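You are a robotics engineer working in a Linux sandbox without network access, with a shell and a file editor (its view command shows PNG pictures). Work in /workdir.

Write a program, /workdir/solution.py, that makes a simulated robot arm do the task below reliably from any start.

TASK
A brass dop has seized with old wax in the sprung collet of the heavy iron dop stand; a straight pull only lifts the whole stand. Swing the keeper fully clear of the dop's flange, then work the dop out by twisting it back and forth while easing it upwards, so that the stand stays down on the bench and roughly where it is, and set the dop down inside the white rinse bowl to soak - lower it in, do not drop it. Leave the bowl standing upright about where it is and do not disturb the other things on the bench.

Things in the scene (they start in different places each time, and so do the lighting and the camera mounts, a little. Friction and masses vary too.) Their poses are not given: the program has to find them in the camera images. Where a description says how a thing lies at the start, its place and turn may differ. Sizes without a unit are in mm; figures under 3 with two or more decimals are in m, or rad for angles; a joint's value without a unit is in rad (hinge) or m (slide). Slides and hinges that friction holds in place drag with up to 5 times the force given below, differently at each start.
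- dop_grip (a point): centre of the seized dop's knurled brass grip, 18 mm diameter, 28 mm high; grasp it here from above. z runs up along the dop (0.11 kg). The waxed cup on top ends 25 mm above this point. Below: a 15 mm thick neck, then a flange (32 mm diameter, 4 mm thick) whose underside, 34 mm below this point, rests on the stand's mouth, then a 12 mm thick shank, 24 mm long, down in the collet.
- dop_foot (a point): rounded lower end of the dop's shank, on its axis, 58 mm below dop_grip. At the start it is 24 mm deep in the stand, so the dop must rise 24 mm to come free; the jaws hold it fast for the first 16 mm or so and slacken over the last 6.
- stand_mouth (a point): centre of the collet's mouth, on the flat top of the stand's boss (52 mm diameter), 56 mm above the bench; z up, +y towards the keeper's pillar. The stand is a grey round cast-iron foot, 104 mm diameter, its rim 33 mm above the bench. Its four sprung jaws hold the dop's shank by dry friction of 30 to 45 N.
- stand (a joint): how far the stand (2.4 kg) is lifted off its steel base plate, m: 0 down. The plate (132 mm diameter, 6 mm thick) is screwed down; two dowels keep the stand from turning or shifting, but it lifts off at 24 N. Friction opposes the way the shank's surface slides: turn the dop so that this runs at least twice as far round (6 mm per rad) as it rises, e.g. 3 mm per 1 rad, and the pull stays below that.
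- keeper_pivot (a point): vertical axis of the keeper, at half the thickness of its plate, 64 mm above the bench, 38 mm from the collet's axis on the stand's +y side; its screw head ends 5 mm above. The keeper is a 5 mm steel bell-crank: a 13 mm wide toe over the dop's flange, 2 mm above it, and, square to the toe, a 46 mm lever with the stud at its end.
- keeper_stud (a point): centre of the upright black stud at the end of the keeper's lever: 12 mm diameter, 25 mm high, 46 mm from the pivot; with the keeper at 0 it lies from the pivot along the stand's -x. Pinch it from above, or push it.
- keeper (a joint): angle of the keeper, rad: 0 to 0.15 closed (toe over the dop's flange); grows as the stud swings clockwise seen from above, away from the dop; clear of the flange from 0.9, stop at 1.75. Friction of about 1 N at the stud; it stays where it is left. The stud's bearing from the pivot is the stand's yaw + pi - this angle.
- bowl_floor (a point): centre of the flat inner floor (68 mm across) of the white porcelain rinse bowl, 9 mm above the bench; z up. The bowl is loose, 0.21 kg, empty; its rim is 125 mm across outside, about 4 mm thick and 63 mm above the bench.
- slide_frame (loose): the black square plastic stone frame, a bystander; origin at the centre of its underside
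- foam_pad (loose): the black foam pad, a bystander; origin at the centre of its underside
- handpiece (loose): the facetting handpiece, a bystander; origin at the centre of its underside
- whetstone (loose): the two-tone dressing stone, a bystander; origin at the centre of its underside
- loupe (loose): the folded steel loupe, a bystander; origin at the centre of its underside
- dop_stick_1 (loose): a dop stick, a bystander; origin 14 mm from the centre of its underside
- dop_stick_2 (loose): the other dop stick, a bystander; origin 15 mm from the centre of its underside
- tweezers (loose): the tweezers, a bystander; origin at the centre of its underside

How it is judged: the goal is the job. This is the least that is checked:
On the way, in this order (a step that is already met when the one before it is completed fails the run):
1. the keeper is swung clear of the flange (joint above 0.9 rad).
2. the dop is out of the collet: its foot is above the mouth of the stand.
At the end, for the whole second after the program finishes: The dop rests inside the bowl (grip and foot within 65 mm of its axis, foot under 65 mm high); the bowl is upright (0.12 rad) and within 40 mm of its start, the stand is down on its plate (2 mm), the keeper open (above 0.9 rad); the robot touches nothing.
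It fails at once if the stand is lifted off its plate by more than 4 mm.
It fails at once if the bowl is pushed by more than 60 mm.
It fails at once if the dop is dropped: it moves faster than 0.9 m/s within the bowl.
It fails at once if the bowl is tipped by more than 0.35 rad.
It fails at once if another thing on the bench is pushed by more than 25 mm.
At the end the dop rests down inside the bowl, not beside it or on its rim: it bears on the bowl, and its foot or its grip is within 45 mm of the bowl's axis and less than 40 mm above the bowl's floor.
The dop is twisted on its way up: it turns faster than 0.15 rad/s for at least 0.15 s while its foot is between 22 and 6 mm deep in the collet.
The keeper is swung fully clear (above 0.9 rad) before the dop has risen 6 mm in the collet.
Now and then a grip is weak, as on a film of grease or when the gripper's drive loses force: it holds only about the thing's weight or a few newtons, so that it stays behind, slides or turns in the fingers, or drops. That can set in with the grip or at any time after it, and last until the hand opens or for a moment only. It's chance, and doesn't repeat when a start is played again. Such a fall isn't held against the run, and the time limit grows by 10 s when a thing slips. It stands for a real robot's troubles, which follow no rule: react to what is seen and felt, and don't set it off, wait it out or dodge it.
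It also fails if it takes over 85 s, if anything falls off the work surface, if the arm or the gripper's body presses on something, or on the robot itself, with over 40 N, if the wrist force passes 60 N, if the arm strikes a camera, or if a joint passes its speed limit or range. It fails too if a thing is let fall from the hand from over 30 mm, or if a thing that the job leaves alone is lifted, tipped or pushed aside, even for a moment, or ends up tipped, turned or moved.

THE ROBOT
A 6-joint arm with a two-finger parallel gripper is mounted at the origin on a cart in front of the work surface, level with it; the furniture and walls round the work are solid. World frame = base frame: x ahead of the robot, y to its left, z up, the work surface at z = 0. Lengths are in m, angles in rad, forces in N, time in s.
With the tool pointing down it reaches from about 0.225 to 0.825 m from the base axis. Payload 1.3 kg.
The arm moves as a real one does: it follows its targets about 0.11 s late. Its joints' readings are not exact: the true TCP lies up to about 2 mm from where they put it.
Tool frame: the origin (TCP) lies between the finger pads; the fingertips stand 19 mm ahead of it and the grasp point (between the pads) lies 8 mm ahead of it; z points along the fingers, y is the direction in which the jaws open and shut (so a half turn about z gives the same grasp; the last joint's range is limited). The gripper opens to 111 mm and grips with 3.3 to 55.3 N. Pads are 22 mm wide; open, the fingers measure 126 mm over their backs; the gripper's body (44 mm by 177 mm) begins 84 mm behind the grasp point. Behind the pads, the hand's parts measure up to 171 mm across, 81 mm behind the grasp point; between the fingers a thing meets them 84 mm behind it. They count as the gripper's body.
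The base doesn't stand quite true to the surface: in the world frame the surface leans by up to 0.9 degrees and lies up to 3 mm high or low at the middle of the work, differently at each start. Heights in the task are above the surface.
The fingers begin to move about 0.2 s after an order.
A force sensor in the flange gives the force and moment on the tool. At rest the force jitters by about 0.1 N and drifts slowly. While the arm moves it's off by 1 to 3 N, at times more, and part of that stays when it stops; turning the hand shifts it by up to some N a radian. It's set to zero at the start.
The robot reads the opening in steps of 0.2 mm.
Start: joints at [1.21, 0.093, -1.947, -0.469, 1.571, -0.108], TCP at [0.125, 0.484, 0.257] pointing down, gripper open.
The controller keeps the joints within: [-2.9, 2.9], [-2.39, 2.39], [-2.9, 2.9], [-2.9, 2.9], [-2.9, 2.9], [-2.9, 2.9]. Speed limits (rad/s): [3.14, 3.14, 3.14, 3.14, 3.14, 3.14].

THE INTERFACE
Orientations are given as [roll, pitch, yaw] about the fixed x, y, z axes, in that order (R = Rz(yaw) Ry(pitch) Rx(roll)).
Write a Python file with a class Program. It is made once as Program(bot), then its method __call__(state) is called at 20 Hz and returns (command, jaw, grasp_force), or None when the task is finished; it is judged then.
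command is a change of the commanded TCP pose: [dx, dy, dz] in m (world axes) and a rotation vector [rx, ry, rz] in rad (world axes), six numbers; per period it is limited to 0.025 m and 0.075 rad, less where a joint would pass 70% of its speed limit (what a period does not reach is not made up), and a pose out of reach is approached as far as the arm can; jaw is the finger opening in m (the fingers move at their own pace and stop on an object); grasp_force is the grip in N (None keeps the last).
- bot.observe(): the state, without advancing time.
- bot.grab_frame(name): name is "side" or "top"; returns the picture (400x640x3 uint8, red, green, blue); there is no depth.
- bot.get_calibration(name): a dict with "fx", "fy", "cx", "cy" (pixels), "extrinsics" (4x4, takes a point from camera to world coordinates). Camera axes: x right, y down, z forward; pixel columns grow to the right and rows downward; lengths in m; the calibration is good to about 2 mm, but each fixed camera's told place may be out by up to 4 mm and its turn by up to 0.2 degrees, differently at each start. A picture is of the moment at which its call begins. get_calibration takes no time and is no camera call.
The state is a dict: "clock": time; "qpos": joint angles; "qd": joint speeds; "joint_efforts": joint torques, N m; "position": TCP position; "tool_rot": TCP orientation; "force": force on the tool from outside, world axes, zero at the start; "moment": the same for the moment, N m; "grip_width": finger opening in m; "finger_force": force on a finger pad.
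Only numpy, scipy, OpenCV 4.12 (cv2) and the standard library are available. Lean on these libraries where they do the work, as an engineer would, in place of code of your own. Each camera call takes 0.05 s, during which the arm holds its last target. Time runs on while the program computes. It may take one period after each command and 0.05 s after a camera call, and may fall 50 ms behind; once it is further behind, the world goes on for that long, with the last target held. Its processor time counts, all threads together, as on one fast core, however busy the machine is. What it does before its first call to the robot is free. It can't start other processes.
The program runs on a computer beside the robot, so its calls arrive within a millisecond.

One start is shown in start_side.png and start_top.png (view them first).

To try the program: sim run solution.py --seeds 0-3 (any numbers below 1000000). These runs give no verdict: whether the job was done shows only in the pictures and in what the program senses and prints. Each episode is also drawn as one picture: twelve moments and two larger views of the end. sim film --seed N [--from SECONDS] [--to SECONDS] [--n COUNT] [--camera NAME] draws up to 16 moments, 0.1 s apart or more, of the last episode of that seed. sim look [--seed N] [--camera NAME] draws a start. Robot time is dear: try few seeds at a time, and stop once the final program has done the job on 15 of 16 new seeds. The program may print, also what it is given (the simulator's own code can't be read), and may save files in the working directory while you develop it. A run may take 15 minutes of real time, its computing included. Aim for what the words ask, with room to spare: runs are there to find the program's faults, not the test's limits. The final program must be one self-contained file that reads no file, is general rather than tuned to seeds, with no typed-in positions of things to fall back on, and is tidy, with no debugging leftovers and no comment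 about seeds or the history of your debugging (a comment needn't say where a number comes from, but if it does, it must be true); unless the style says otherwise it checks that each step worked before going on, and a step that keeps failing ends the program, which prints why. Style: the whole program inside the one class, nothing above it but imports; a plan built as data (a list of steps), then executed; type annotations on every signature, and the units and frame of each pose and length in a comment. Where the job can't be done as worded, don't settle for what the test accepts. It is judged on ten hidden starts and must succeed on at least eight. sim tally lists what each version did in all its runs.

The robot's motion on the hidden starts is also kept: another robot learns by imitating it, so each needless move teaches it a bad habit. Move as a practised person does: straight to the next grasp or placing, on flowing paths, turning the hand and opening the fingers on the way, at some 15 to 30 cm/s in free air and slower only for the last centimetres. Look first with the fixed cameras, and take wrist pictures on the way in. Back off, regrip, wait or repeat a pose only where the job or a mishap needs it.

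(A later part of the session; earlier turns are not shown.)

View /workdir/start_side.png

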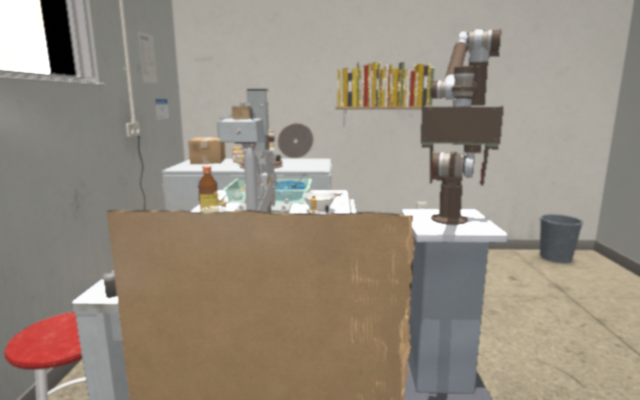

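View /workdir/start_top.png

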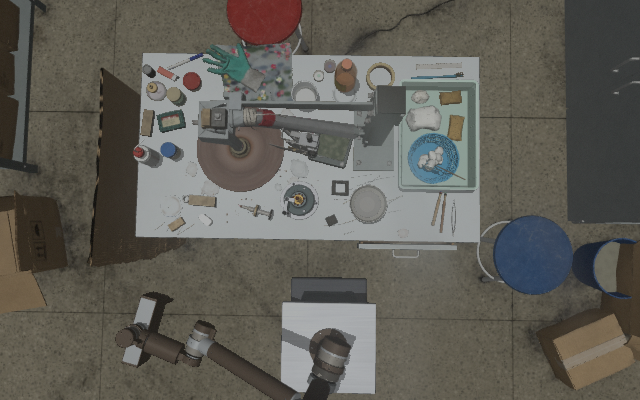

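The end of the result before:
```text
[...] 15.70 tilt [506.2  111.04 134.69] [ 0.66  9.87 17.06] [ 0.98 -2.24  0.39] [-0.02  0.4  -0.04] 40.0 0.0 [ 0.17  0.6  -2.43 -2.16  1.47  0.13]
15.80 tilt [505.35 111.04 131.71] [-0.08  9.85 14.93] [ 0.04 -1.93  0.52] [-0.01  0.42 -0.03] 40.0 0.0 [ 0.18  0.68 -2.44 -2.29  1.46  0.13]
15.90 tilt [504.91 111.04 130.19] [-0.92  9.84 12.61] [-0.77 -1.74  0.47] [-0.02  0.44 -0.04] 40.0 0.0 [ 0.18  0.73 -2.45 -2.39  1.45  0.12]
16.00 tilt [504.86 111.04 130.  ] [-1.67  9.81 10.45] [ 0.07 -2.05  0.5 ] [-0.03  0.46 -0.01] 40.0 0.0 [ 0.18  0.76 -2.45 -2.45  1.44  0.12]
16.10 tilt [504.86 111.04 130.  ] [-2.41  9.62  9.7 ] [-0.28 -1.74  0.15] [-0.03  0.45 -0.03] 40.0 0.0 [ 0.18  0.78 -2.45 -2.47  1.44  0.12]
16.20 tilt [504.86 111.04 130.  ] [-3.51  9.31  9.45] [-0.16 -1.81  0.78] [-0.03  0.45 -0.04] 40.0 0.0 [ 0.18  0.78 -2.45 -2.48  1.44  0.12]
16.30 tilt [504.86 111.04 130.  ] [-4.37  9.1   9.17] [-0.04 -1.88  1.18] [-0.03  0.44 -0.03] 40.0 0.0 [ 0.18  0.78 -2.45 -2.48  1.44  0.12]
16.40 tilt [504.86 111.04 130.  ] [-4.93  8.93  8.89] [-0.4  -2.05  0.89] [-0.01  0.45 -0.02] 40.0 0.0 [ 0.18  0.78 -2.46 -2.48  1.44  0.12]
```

View /workdir/pics/film_17_3.png

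```bash
cd /workdir; python3 - <<'E'
import pickle,numpy as np,cv2
from scipy.spatial.transform import Rotation as Rot
np.set_printoptions(precision=4,suppress=True,linewidth=220)
L,P,_,_=pickle.load(open('/workdir/data/ex.pkl','rb'))
z=lambda a:cv2.resize(a[...,::-1],None,fx=2.4,fy=2.4,interpolation=cv2.INTER_CUBIC)
cv2.imwrite('z.png',np.vstack([np.hstack([z(p[1][100:340,240:440]) for p in P]),np.hstack([z(p[2][40:240,240:440]) for p in P])]))
for l in L[::12]: print(l['clock'],(Rot.from_euler('xyz',l['tool_rot'])*Rot.from_matrix(l['R']).inv()).as_rotvec(),l['joint_efforts'])
E
```

View /workdir/z.png

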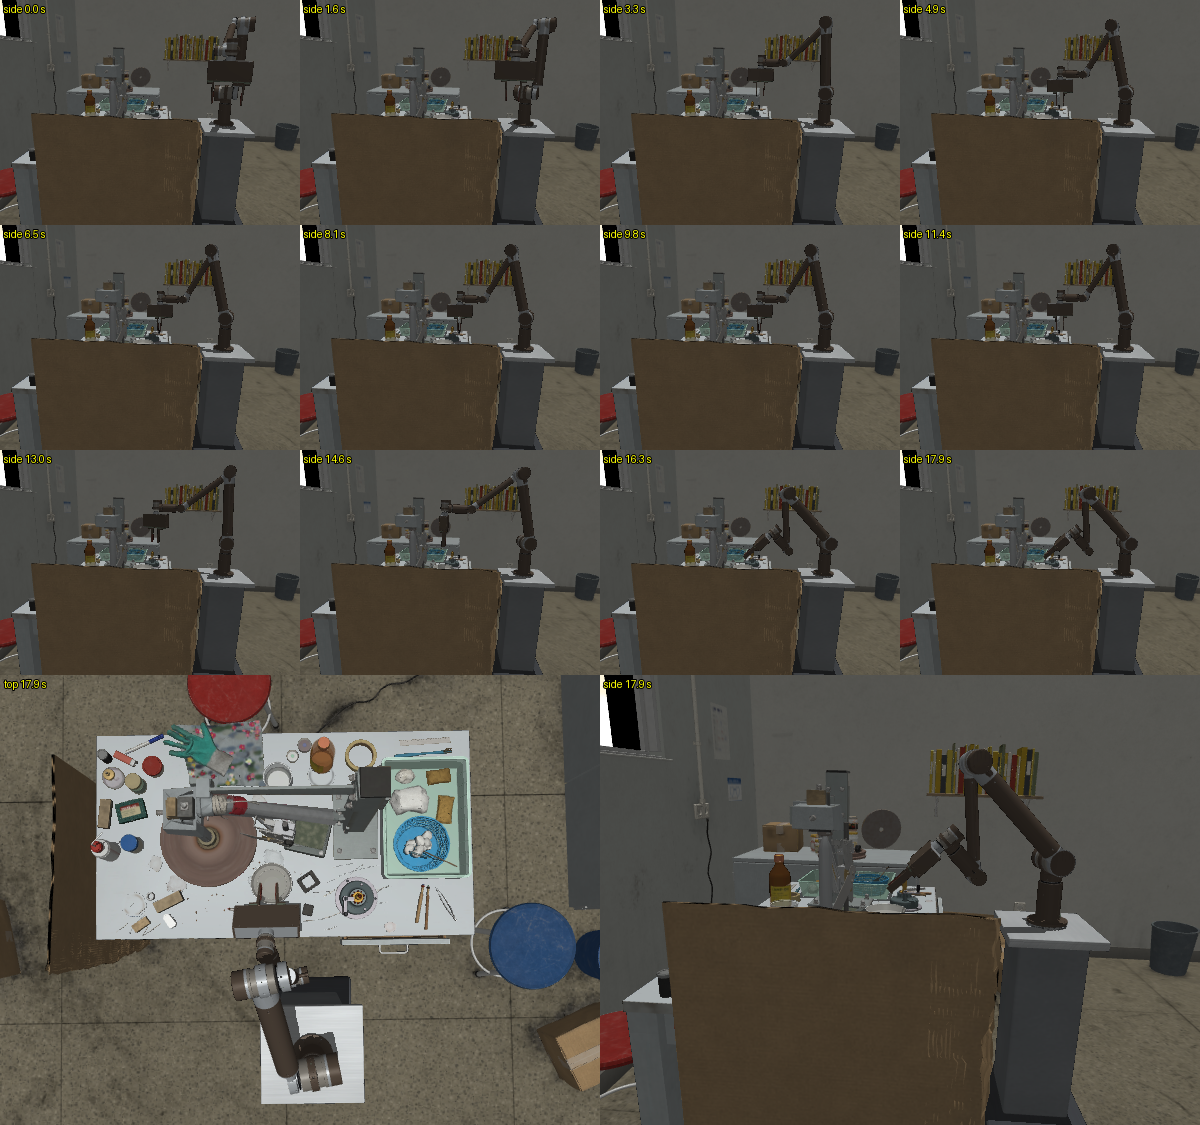

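```text
0.0 [-0.0006  0.0004  0.    ] [  0.1497 -10.8297  11.4325  -1.8461   0.0066  -0.0011]
1.1 [-0.0006  0.0002 -0.0032] [ -1.5986 -18.2468   9.5362  -2.9765   0.1239  -0.1295]
1.7 [ 0.021   0.0056 -0.0105] [ -2.2057 -12.5374   5.5661  -3.0829   0.1002  -0.127 ]
2.3 [ 0.0162 -0.0055 -0.0085] [-1.7054  1.473   6.7787 -3.0108  0.1168 -0.1179]
2.9 [0.0168 0.0099 0.0029] [-1.2421 -3.6219 10.2318 -3.072   0.1918 -0.1189]
3.5 [0.0224 0.0041 0.0061] [-1.4985 -3.4371 10.4926 -3.1152  0.1149  0.1214]
4.2 [ 0.0209 -0.0008  0.0048] [-1.717  -3.8537  4.1623 -3.1375  0.1361  0.1175]
4.8 [0.022  0.002  0.0046] [-1.9042 -4.5533  3.3706 -3.0964  0.136   0.1116]
5.5 [0.0227 0.0032 0.004 ] [-1.7425 -4.2817  3.3312 -3.0016  0.1224  0.1249]
6.1 [ 0.0362 -0.0109  0.0068] [-1.5643 -6.4234  3.1993 -1.2217 -0.269   0.1254]
6.7 [ 0.0362 -0.0109  0.0069] [-1.5655 -6.429   3.1952 -1.2209 -0.2557  0.1229]
7.3 [ 0.0288 -0.0027 -0.0014] [-1.1379 -3.3177  5.7435 -0.3055 -0.361  -0.1379]
7.9 [ 0.0279 -0.0003  0.0036] [-2.7295 -2.3715  6.1299 -0.3602 -0.5038 -0.1396]
8.5 [ 0.0288 -0.0007  0.0037] [-2.801  -4.3626  4.5614 -0.7906 -0.5096 -0.1485]
9.1 [ 0.0289 -0.0006  0.0037] [-2.2901 -2.3456  6.15   -0.3652 -0.502  -0.0452]
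9.7 [0.0273 0.0011 0.0035] [-1.8264 -1.6214  6.7439 -0.5112 -0.4364  0.1012]
10.3 [0.0273 0.0011 0.0035] [-2.3174 -3.5946  5.1538 -0.9339 -0.4523 -0.0267]
10.9 [0.0154 0.011  0.0034] [-1.6456 -6.011   5.6326 -2.519  -0.076  -0.1068]
11.5 [0.0207 0.0128 0.0038] [ -1.7166 -16.7579   9.3066  -1.1725   0.115   -0.119 ]
12.1 [0.0203 0.0091 0.0065] [ -1.7468 -13.6115  10.7124  -1.0853   0.1101  -0.1246]
12.7 [ 0.0188 -0.004   0.1316] [ 1.931  -3.1362 11.1651 -3.1188  0.1743  0.1197]
13.3 [ 0.0134 -0.0187  0.1676] [ 1.654  -4.2734 11.1992 -3.118  -0.1125  0.1229]
13.9 [ 0.0116 -0.0283  0.0644] [ 1.5561 -5.8533 11.1967 -1.1553 -0.137   0.1159]
14.6 [ 0.0042 -0.0033  0.004 ] [ 1.6886 -6.1317  8.932  -3.1039 -0.1276  0.1208]
15.2 [0.0038 0.0899 0.006 ] [ 1.6428 -4.6272  3.9938 -3.2992 -0.1517  0.1257]
15.8 [0.003  0.0294 0.0057] [ 1.6812 -6.9841  0.3737 -3.0984 -0.1844 -0.1177]
16.4 [ 0.0002 -0.0246  0.0055] [ 1.6365 -6.6239 -0.5659 -2.9852 -0.1999 -0.122 ]
```

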